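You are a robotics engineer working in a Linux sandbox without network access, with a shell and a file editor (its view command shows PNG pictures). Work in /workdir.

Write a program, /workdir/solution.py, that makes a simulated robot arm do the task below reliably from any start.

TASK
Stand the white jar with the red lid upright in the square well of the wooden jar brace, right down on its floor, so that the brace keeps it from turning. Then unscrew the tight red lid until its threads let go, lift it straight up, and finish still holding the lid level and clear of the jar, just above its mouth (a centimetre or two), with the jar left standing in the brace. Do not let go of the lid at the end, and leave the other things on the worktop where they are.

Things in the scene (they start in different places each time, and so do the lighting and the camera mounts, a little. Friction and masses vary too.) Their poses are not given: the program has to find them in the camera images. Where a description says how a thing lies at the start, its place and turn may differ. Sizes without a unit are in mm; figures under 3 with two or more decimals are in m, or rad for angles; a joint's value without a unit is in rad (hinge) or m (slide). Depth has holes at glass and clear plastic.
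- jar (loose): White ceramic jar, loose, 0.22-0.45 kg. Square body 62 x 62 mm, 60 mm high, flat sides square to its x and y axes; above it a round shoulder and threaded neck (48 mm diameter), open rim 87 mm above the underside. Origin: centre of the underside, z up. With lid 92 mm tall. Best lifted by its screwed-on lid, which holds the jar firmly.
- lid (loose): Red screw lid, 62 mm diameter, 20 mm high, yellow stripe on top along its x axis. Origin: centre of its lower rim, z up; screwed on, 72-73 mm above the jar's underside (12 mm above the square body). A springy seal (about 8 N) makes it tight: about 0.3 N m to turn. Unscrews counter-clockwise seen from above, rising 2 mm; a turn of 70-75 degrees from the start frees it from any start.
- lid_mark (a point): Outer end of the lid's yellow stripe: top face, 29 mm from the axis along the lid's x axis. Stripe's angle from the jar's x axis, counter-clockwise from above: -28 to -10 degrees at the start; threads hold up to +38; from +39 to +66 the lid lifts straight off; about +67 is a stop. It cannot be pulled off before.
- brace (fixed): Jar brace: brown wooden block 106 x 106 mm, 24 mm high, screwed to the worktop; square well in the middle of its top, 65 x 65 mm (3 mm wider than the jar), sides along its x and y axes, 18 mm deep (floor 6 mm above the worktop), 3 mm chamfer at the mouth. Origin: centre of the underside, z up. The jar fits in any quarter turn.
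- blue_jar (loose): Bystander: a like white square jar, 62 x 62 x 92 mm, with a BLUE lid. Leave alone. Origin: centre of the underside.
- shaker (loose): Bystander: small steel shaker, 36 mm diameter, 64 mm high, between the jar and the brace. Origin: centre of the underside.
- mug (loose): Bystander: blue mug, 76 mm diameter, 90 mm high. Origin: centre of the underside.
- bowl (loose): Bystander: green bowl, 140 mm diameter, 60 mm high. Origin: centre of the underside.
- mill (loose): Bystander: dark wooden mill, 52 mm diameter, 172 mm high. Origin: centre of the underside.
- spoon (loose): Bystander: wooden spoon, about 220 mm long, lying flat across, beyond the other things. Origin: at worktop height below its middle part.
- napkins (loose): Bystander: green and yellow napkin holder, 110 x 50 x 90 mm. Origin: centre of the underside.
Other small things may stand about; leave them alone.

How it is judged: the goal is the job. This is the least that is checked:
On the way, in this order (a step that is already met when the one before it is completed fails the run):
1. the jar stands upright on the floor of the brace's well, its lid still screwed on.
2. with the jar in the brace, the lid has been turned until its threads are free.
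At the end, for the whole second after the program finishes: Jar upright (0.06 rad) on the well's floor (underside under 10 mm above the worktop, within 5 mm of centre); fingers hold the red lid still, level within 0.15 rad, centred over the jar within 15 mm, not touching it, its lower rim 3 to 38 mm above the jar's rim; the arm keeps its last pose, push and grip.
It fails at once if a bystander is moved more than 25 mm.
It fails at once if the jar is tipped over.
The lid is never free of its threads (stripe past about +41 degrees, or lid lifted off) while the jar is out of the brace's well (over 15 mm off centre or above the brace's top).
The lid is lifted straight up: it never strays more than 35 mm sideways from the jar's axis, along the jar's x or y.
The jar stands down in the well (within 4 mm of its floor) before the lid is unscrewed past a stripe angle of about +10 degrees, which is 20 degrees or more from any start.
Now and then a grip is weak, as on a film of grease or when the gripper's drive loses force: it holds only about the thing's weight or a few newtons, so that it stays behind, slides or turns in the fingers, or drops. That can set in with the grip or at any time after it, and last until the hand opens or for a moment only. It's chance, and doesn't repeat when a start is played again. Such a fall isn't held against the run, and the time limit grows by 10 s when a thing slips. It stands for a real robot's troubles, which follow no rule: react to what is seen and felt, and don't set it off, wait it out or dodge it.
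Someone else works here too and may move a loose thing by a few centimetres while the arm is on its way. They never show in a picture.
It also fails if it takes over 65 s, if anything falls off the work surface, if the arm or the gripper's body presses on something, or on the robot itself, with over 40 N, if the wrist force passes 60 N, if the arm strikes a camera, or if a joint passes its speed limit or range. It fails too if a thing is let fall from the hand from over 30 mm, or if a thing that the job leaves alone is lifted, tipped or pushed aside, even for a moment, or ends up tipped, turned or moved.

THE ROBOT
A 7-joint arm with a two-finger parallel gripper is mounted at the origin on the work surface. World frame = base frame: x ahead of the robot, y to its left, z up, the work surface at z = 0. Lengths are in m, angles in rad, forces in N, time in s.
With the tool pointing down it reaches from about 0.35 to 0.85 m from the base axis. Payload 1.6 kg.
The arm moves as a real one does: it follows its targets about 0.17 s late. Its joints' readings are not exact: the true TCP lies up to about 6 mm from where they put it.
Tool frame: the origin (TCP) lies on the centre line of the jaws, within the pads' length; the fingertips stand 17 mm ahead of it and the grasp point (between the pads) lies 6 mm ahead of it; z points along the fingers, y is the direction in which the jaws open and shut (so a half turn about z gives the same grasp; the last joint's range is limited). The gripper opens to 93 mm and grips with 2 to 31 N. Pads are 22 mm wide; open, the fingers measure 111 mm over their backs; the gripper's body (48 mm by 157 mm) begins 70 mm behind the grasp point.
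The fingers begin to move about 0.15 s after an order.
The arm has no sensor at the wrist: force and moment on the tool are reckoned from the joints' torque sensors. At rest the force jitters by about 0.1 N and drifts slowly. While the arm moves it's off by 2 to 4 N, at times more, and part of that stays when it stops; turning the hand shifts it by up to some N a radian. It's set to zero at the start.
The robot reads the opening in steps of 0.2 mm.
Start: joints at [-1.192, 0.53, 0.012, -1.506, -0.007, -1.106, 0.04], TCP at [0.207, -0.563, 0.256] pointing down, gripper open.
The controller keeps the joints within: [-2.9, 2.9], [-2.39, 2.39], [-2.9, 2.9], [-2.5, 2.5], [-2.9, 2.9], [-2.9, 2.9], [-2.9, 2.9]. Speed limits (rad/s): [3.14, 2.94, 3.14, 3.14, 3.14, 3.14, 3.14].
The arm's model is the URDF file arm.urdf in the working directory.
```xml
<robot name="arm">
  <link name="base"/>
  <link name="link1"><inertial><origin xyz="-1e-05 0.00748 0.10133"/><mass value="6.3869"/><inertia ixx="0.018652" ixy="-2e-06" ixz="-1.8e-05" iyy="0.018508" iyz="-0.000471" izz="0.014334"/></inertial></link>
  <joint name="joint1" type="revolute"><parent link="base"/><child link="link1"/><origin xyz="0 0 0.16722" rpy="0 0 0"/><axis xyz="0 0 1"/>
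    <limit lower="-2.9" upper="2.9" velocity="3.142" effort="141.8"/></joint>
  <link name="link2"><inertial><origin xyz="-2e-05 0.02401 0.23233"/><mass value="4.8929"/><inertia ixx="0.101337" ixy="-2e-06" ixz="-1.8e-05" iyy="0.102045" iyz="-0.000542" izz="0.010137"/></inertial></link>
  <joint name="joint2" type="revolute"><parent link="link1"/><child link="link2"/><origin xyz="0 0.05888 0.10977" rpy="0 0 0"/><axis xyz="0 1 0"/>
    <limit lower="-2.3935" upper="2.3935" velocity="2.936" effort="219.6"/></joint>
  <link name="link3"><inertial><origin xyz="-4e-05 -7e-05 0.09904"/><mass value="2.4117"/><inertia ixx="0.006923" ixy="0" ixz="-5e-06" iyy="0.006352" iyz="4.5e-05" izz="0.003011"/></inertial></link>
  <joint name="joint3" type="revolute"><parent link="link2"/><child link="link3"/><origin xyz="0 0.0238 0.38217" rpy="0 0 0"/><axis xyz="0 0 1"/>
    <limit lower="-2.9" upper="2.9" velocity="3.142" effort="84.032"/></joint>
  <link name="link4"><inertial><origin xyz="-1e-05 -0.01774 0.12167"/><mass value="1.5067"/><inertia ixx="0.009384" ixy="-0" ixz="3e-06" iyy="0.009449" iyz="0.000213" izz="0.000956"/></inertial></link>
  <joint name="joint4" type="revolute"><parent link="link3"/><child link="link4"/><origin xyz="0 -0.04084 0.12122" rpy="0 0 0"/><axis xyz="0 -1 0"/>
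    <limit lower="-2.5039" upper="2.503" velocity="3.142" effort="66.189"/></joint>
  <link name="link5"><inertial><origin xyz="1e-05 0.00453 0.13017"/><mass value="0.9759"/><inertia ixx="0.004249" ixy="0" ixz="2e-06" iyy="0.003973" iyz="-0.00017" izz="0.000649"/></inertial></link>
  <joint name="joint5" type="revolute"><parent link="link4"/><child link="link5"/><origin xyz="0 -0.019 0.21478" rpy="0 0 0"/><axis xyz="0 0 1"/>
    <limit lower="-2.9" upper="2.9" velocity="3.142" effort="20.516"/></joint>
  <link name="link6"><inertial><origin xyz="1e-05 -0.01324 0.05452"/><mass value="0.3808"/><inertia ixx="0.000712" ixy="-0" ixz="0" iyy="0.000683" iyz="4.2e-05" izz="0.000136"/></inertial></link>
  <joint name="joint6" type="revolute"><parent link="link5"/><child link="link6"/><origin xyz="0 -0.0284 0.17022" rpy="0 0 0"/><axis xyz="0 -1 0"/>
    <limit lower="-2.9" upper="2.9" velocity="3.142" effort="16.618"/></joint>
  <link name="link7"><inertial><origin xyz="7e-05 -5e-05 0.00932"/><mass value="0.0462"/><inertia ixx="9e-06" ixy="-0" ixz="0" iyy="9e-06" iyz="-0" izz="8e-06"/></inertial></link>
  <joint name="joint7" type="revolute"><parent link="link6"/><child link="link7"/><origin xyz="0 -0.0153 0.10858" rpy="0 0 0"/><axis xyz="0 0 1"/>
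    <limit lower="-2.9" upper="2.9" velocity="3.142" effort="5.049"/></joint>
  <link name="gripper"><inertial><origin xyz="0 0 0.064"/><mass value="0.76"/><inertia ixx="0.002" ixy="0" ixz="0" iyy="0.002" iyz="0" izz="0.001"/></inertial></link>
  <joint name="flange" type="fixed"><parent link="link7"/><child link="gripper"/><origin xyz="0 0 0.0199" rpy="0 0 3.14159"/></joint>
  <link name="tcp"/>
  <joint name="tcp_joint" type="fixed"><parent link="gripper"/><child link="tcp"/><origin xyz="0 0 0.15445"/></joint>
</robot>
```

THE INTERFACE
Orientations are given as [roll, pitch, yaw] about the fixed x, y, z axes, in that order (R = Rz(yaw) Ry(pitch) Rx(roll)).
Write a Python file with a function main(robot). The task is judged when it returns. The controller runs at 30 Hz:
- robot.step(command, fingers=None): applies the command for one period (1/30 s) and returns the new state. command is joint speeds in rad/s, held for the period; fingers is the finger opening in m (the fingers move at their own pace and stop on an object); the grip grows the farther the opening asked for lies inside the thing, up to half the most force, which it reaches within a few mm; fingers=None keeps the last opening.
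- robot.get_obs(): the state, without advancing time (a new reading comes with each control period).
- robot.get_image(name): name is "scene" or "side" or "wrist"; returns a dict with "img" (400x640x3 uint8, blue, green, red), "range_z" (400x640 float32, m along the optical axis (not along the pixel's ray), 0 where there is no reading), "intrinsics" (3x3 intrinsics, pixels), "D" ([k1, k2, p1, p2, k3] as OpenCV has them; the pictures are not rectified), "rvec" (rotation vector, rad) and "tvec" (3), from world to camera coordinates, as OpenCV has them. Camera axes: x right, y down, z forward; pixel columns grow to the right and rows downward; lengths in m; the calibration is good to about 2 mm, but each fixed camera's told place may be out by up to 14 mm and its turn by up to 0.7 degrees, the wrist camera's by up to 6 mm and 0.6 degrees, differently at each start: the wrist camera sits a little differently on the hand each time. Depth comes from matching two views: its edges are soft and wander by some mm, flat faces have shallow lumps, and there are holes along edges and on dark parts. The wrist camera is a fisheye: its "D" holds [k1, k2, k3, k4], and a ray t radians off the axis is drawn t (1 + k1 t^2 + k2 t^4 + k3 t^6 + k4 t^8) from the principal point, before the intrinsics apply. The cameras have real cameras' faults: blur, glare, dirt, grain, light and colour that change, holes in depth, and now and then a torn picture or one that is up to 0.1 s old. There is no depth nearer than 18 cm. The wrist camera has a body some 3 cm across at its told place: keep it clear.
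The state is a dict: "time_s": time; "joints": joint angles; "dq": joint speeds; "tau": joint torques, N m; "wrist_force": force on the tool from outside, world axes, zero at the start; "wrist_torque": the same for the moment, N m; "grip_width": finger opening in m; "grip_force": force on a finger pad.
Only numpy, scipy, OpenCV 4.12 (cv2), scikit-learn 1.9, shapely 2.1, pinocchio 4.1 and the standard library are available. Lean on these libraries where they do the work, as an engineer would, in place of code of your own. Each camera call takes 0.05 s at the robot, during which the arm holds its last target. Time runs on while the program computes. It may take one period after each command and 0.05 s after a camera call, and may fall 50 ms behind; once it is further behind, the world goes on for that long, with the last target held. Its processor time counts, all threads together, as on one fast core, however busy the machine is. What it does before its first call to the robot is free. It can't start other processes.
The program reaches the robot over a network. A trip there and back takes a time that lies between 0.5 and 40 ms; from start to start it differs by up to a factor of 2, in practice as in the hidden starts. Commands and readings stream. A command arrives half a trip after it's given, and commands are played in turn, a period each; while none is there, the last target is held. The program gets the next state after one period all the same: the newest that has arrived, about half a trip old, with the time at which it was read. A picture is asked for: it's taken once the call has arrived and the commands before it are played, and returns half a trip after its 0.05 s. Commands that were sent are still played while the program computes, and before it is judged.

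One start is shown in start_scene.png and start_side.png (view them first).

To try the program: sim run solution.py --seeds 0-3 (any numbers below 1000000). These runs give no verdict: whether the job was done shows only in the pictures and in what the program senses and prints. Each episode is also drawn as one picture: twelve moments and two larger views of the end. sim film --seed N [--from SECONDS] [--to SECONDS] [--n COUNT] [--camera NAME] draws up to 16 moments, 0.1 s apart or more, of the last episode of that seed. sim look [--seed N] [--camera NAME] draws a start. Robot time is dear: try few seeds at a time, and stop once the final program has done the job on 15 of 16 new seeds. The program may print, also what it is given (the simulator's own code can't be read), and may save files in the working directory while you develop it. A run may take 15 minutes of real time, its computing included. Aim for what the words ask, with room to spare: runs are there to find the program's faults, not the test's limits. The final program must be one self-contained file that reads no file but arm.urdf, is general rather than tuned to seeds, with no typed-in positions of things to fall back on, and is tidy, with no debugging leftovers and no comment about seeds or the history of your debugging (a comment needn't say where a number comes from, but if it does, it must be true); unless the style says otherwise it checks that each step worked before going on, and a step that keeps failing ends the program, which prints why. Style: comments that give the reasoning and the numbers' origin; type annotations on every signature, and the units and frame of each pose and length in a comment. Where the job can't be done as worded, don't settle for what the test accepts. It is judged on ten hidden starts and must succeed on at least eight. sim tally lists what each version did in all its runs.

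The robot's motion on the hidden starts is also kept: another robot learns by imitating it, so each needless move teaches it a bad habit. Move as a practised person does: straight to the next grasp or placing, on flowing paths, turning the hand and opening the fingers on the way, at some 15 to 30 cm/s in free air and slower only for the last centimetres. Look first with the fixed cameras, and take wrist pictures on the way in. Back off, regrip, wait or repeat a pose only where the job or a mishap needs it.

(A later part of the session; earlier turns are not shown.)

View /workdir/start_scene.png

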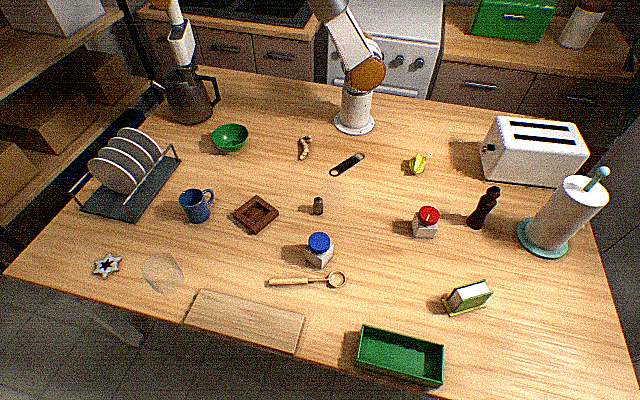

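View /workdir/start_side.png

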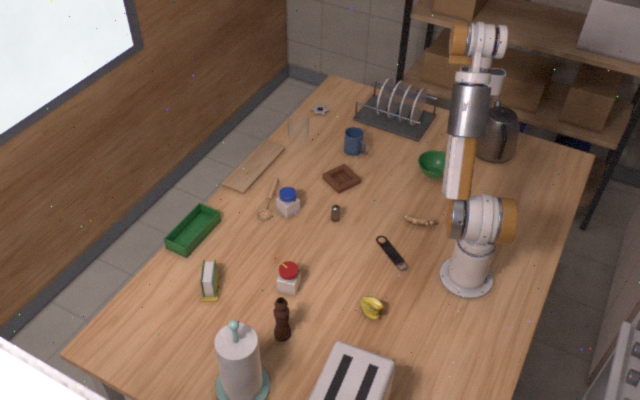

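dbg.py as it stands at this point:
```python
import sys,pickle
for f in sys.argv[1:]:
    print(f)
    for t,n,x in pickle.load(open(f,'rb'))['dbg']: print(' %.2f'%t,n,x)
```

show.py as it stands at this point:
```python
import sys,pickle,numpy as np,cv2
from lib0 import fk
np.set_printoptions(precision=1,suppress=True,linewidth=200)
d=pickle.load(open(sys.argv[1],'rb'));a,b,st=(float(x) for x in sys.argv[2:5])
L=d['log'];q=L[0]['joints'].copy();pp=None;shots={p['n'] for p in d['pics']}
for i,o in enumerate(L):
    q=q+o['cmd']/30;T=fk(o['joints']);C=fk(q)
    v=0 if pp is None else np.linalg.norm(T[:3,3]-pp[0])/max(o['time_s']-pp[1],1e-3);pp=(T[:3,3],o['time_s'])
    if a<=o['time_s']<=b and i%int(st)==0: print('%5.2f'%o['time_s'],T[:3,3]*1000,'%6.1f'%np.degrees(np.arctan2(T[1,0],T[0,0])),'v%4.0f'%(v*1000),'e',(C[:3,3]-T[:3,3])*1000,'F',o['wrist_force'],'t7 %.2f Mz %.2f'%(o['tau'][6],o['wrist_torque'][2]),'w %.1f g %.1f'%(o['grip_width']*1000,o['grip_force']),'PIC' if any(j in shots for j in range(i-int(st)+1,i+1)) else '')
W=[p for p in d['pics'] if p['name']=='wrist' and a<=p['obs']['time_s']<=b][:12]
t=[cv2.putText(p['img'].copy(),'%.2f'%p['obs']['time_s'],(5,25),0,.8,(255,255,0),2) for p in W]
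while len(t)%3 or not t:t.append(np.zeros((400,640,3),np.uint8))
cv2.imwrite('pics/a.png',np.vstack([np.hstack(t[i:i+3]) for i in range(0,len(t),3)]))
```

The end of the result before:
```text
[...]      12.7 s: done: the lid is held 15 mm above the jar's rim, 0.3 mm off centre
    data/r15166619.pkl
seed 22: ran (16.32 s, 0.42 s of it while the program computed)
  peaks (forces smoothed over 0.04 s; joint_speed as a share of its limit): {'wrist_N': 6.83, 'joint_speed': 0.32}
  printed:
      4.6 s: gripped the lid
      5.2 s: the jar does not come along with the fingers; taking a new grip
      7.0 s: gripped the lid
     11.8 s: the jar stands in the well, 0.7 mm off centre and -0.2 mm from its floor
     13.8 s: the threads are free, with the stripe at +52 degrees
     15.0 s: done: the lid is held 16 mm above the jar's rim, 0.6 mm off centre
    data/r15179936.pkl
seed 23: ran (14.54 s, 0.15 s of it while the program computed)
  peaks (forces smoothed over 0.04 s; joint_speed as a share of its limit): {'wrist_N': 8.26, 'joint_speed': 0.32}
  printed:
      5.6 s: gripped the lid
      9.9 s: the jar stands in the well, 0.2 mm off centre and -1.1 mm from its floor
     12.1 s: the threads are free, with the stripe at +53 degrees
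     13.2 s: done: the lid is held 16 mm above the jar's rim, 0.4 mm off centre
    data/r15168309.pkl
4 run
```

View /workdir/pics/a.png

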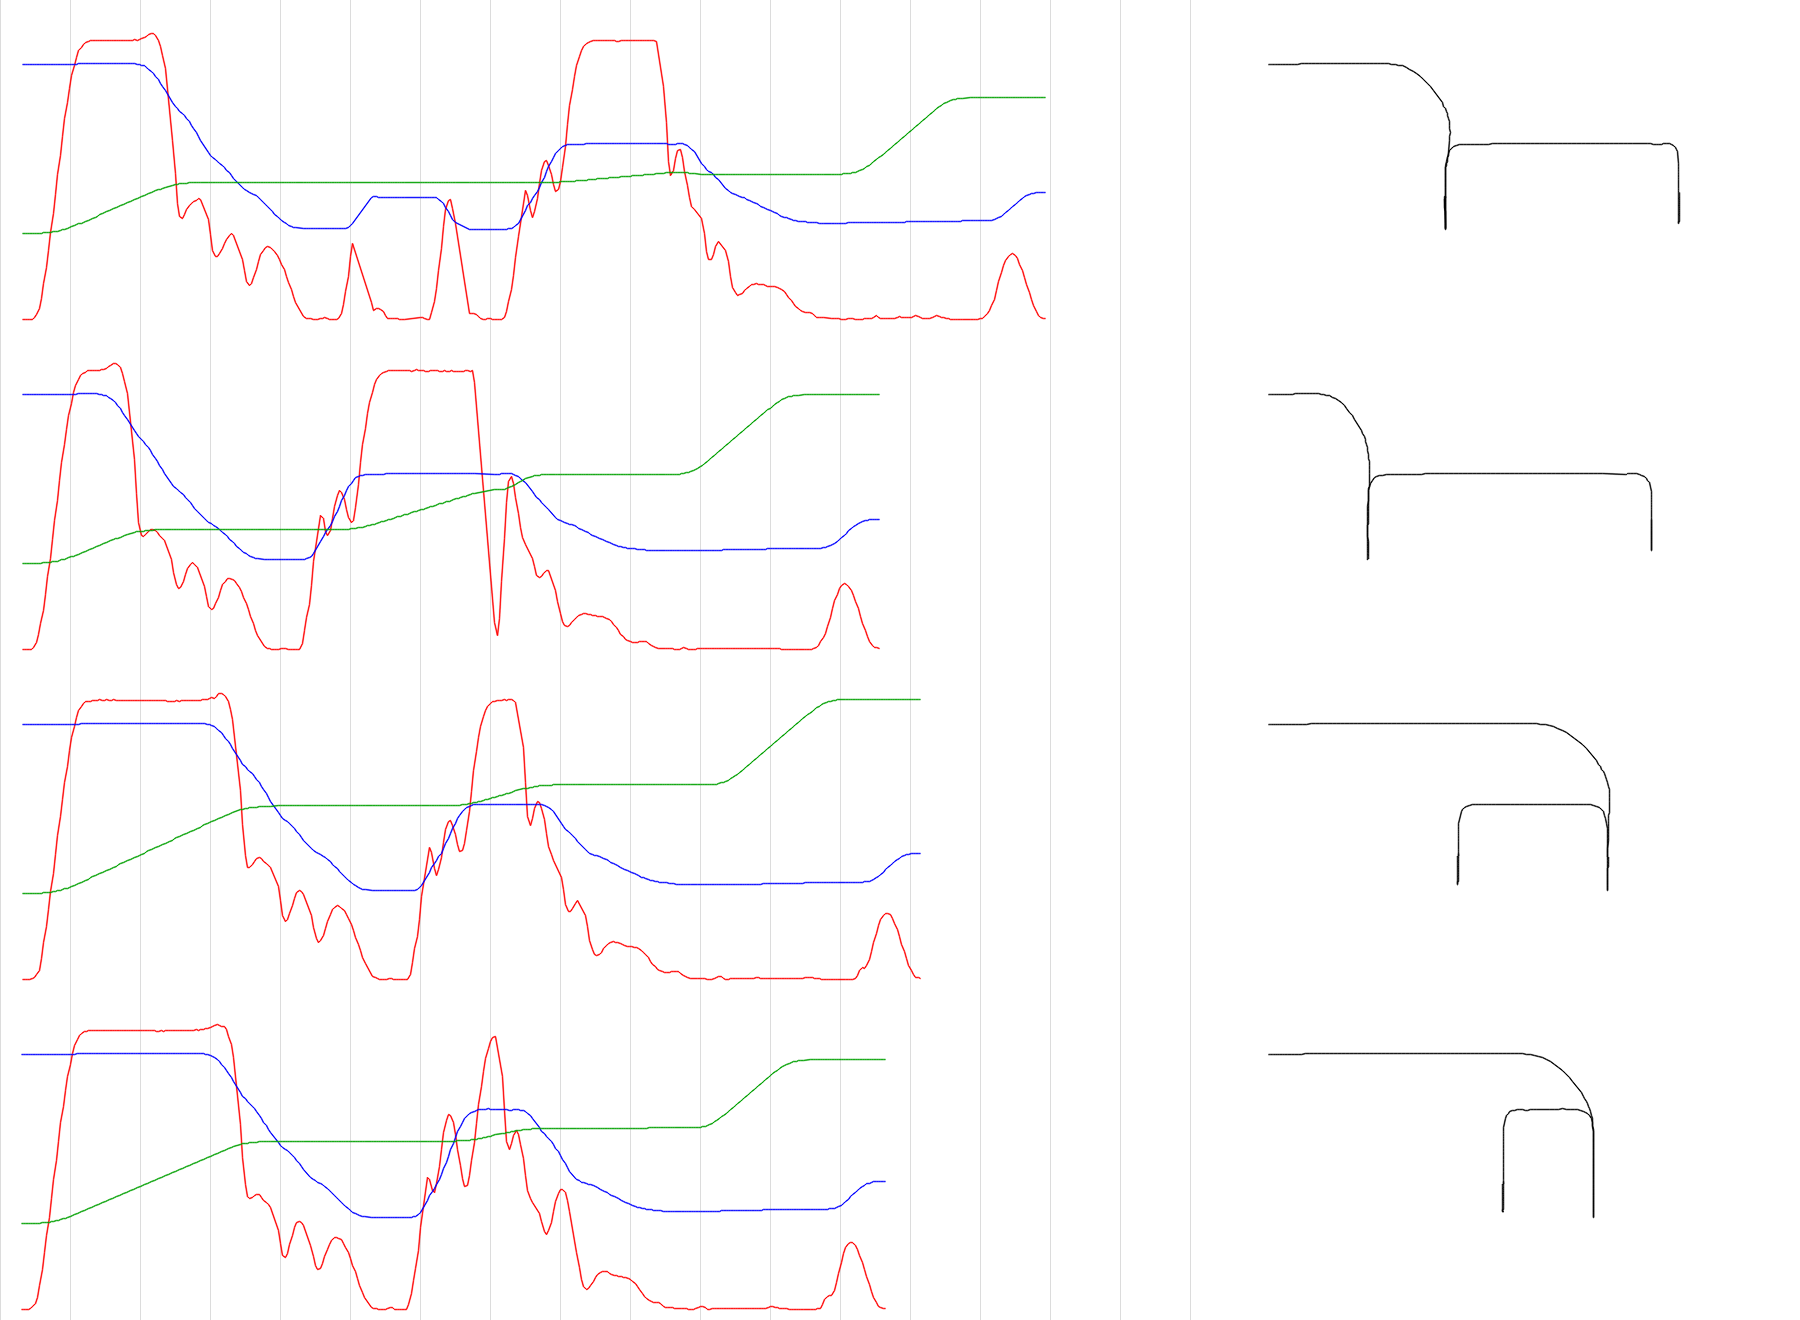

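```bash
cd /workdir; python3 dbg.py data/r15172046.pkl | sed -n 10,45p| cut -c1-120; python3 dbg.py data/r15179936.pkl | sed -n 8,24p| cut -c1-120;python3 show.py data/r15179936.pkl 4.5 6.9 2| cut -c1-150; python3 show.py data/r15172046.pkl 4.3 8 100 >/dev/null
```

View /workdir/pics/a.png

```text
 3.68 fit_stripe_angle -21.5
 4.48 fit_lid ([461.6, -362.8, 101.9], [-0.1, 0.4, -40.8])
 4.48 fit_stripe_angle -21.8
 4.48 has_moved (False, [-0.0, 0.2, 4.0], np.float64(-3.2))
 6.78 fit_lid ([450.9, 109.5, 176.9], [-0.0, 0.0, -11.0])
 6.78 fit_stripe_angle -21.9
 6.78 has_moved (True, [0.0, 0.1, 0.6], np.float64(-8.3))
 6.78 fit_lid ([450.4, 127.7, 176.8], [-0.0, 0.0, -9.5])
 6.78 fit_lid ([450.3, 127.8, 176.1], [-0.8, 1.3, -9.7])
 6.78 fit_lid ([449.9, 127.9, 175.7], [-1.1, 2.0, -9.8])
 6.78 fit_lid ([450.3, 127.9, 176.1], [-1.0, 1.3, -10.1])
 6.78 fit_lid ([454.1, 127.1, 174.9], [-1.4, 16.4, -9.3])
 6.78 fit_lid ([453.2, 127.6, 182.3], [1.0, -4.4, -11.3])
 6.78 fit_askew ([450.4, 127.7, 176.8], [-0.0, 0.0, -9.5])
 6.78 spot_brace ([454.1, 205.1], 1.19)
 6.78 settle_brace ([453.9, 203.9, 0.0], [0.0, -0.0, 27.9])
 6.78 fit_brace ([454.1, 203.2, 2.4], [0.0, -0.0, 28.1])
 7.50 fit_lid ([453.2, 199.3, 166.3], [0.1, -0.1, 2.7])
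 7.50 fit_stripe_angle -21.7
 7.50 has_moved (False, [-0.1, 0.2, 0.4], np.float64(-8.4))
 7.50 spot_brace ([452.5, 201.7], 1.01)
 7.50 settle_brace ([453.7, 203.0, 0.0], [0.0, -0.0, 28.2])
 7.50 fit_brace ([454.0, 203.0, 2.4], [0.0, -0.0, 28.2])
 7.83 fit_lid ([454.3, 203.2, 138.9], [0.0, -0.0, 6.2])
 7.83 fit_stripe_angle -21.5
 7.83 has_moved (False, [-0.2, 0.2, 0.3], np.float64(-8.4))
 7.83 spot_brace ([452.7, 201.7], 0.93)
 7.83 settle_brace ([454.0, 202.6, 0.0], [0.0, -0.0, 28.1])
 7.83 fit_brace ([454.3, 202.8, 2.3], [0.0, -0.0, 28.1])
 9.40 fit_lid ([454.3, 202.9, 99.5], [-0.0, -0.0, 6.5])
 9.40 fit_stripe_angle -21.8
 9.40 has_moved (False, [-0.2, 0.2, 0.4], np.float64(-8.5))
 11.40 fit_lid ([454.3, 202.5, 101.8], [-0.0, 0.0, 82.0])
 11.40 has_moved (False, [-0.2, 0.2, 0.5], np.float64(-8.8))
 12.56 fit_lid ([453.9, 203.2, 131.1], [0.0, 0.0, 82.5])
 12.56 has_moved (False, [-0.1, 0.2, 0.6], np.float64(-8.9))
 3.34 fit_stripe_angle -18.5
 4.22 fit_lid ([515.9, -209.5, 95.3], [0.0, 0.0, -7.8])
 4.22 fit_stripe_angle -18.1
 5.04 fit_lid ([515.6, -209.2, 94.2], [0.1, 0.3, -5.3])
 5.04 fit_stripe_angle -17.5
 5.04 has_moved (True, [1.7, 0.4, -5.0], np.float64(15.9))
 5.04 fit_lid ([515.4, -209.1, 93.6], [0.0, 0.2, -5.4])
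 5.04 fit_lid ([515.4, -209.0, 93.2], [0.3, 1.1, -5.1])
 5.04 fit_lid ([518.1, -211.8, 92.8], [11.3, 9.7, 5.6])
 5.04 fit_lid ([515.4, -209.0, 93.2], [0.2, 1.2, -5.2])
 5.04 fit_lid ([518.3, -211.1, 92.0], [7.4, 14.4, 4.2])
 5.04 fit_lid ([517.3, -210.3, 98.2], [-1.1, -3.6, -6.6])
 5.04 fit_askew ([515.4, -209.1, 93.6], [0.0, 0.2, -5.4])
 5.78 fit_lid ([515.8, -209.3, 95.4], [0.0, 0.0, -5.7])
 5.78 fit_lid ([515.9, -209.2, 95.0], [-0.1, 1.3, -5.4])
 5.78 fit_lid ([518.7, -211.2, 94.8], [9.0, 11.2, 2.8])
 5.78 fit_lid ([515.8, -209.2, 94.8], [0.2, 1.4, -5.3])
 4.51 [ 516.  -209.6   91.2]  -21.2 v   0 e [-0.1  0.2 -0.4] F [ 1.6 -0.5  2.1] t7 -0.14 Mz -0.19 w 90.9 g 0.0 
 4.58 [ 516.  -209.6   91.2]  -21.2 v   1 e [-0.1  0.2 -0.4] F [ 1.1 -0.7  1.7] t7 -0.13 Mz -0.20 w 76.7 g 0.0 
 4.64 [ 515.9 -209.7   91.1]  -21.2 v   3 e [-0.1  0.2 -0.3] F [ 1.3 -1.6  2.1] t7 -0.12 Mz -0.19 w 61.5 g 15.5 
 4.71 [ 515.9 -209.8   91.1]  -21.2 v   0 e [-0.1  0.3 -0.1] F [ 1.5 -0.2  3.4] t7 -0.13 Mz -0.19 w 61.5 g 15.5 
 4.78 [ 515.9 -209.7   91.1]  -21.2 v   0 e [-0.1  0.3  1.3] F [ 1.4 -0.1  3.6] t7 -0.15 Mz -0.18 w 61.5 g 15.5 
 4.84 [ 515.9 -209.7   91. ]  -21.2 v   1 e [-0.   0.3  4.9] F [ 1.1 -0.5  1.7] t7 -0.16 Mz -0.20 w 61.3 g 12.9 
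 4.91 [ 515.5 -209.6   91.2]  -21.2 v  10 e [ 0.3  0.2 10.9] F [2.2 0.  0.9] t7 -0.16 Mz -0.17 w 61.3 g 8.6 
 4.97 [ 514.5 -209.2   92.7]  -21.2 v  35 e [ 1.4 -0.2 18.2] F [2.  0.2 0.6] t7 -0.31 Mz -0.22 w 61.3 g 8.4 
 5.04 [ 513.9 -209.    96.9]  -21.2 v  74 e [ 1.9 -0.5 25. ] F [ 1.5  0.5 -0.3] t7 -0.21 Mz -0.15 w 61.3 g 8.4 
 5.34 [ 516.8 -210.1  123.2]  -21.2 v  11 e [-1.   0.7 -0.7] F [ 0.6 -0.6  0.5] t7 -0.21 Mz -0.14 w 50.2 g 0.0 PIC
 5.41 [ 516.2 -209.8  122.8]  -21.2 v  12 e [-0.4  0.4  0.2] F [ 0.8 -0.5  0.4] t7 -0.22 Mz -0.13 w 50.2 g 0.0 
 5.47 [ 515.7 -209.6  122.3]  -21.2 v  10 e [0.1 0.2 0.7] F [ 0.8 -0.7  0.9] t7 -0.26 Mz -0.16 w 49.9 g 0.0 
 5.54 [ 515.5 -209.5  122.2]  -21.2 v   3 e [0.4 0.1 0.8] F [ 0.8 -0.5  0.8] t7 -0.19 Mz -0.15 w 58.3 g 0.0 
 5.61 [ 515.5 -209.5  122.3]  -21.2 v   2 e [0.4 0.1 0.7] F [ 0.7 -0.7  0.9] t7 -0.25 Mz -0.17 w 75.3 g 0.0 
 5.67 [ 515.5 -209.5  122.4]  -21.2 v   1 e [0.3 0.1 0.6] F [ 1.  -0.6  1.1] t7 -0.25 Mz -0.17 w 88.5 g 0.0 
 5.74 [ 515.6 -209.6  122.4]  -21.2 v   1 e [0.3 0.1 0.6] F [ 0.9 -0.7  1.1] t7 -0.28 Mz -0.19 w 92.0 g 0.0 
 6.00 [ 515.7 -209.6  122.7]  -21.2 v   1 e [0.2 0.1 0.2] F [ 0.7 -0.5  0.9] t7 -0.22 Mz -0.16 w 93.1 g 0.0 PIC
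 6.07 [ 515.7 -209.6  122.8]  -21.2 v   2 e [ 0.1  0.2 -1.2] F [ 0.8 -0.5  1.2] t7 -0.20 Mz -0.16 w 93.1 g 0.0 
 6.13 [ 515.7 -209.6  122.9]  -21.2 v   0 e [ 0.1  0.2 -5.4] F [ 0.8 -0.5  0.7] t7 -0.20 Mz -0.15 w 93.1 g 0.0 
 6.20 [ 516.2 -209.8  122.7]  -21.2 v  13 e [ -0.3   0.4 -12.2] F [ 0.7 -0.5  1.4] t7 -0.17 Mz -0.13 w 93.1 g 0.0 
 6.27 [ 517.3 -210.1  120.9]  -21.2 v  39 e [ -1.4   0.8 -18.6] F [ 0.3 -0.3  1.9] t7 -0.12 Mz -0.09 w 93.1 g 0.0 
 6.33 [ 517.5 -210.2  116.2]  -21.2 v  83 e [ -1.6   0.8 -20.7] F [ 1.2 -0.2  2.3] t7 -0.03 Mz -0.07 w 93.1 g 0.0 
 6.40 [ 516.9 -209.9  108.9]  -21.2 v 117 e [ -1.    0.6 -17.3] F [ 1.3 -0.1  1.8] t7 -0.08 Mz -0.12 w 93.1 g 0.0 
 6.47 [ 515.9 -209.5  100.9]  -21.2 v 118 e [ -0.    0.1 -10.5] F [ 0.6 -0.5  1.4] t7 -0.09 Mz -0.17 w 93.1 g 0.0 
 6.70 [ 515.4 -209.3   90.1]  -21.2 v  37 e [ 0.5 -0.   0.3] F [ 0.4 -1.5  1.1] t7 -0.16 Mz -0.25 w 93.1 g 0.0 PIC
 6.77 [ 515.8 -209.5   90.3]  -21.2 v   6 e [0.1 0.1 0.1] F [ 0.3 -1.1  0.7] t7 -0.14 Mz -0.20 w 93.1 g 0.0 
 6.83 [ 516.  -209.6   90.6]  -21.2 v   4 e [-0.1  0.2 -0.2] F [ 0.8 -1.3  0.9] t7 -0.24 Mz -0.27 w 93.1 g 0.0 
 6.90 [ 516.  -209.6   90.7]  -21.2 v   1 e [-0.1  0.2 -0.3] F [ 0.7 -1.3  0.6] t7 -0.22 Mz -0.27 w 84.8 g 0.0
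```

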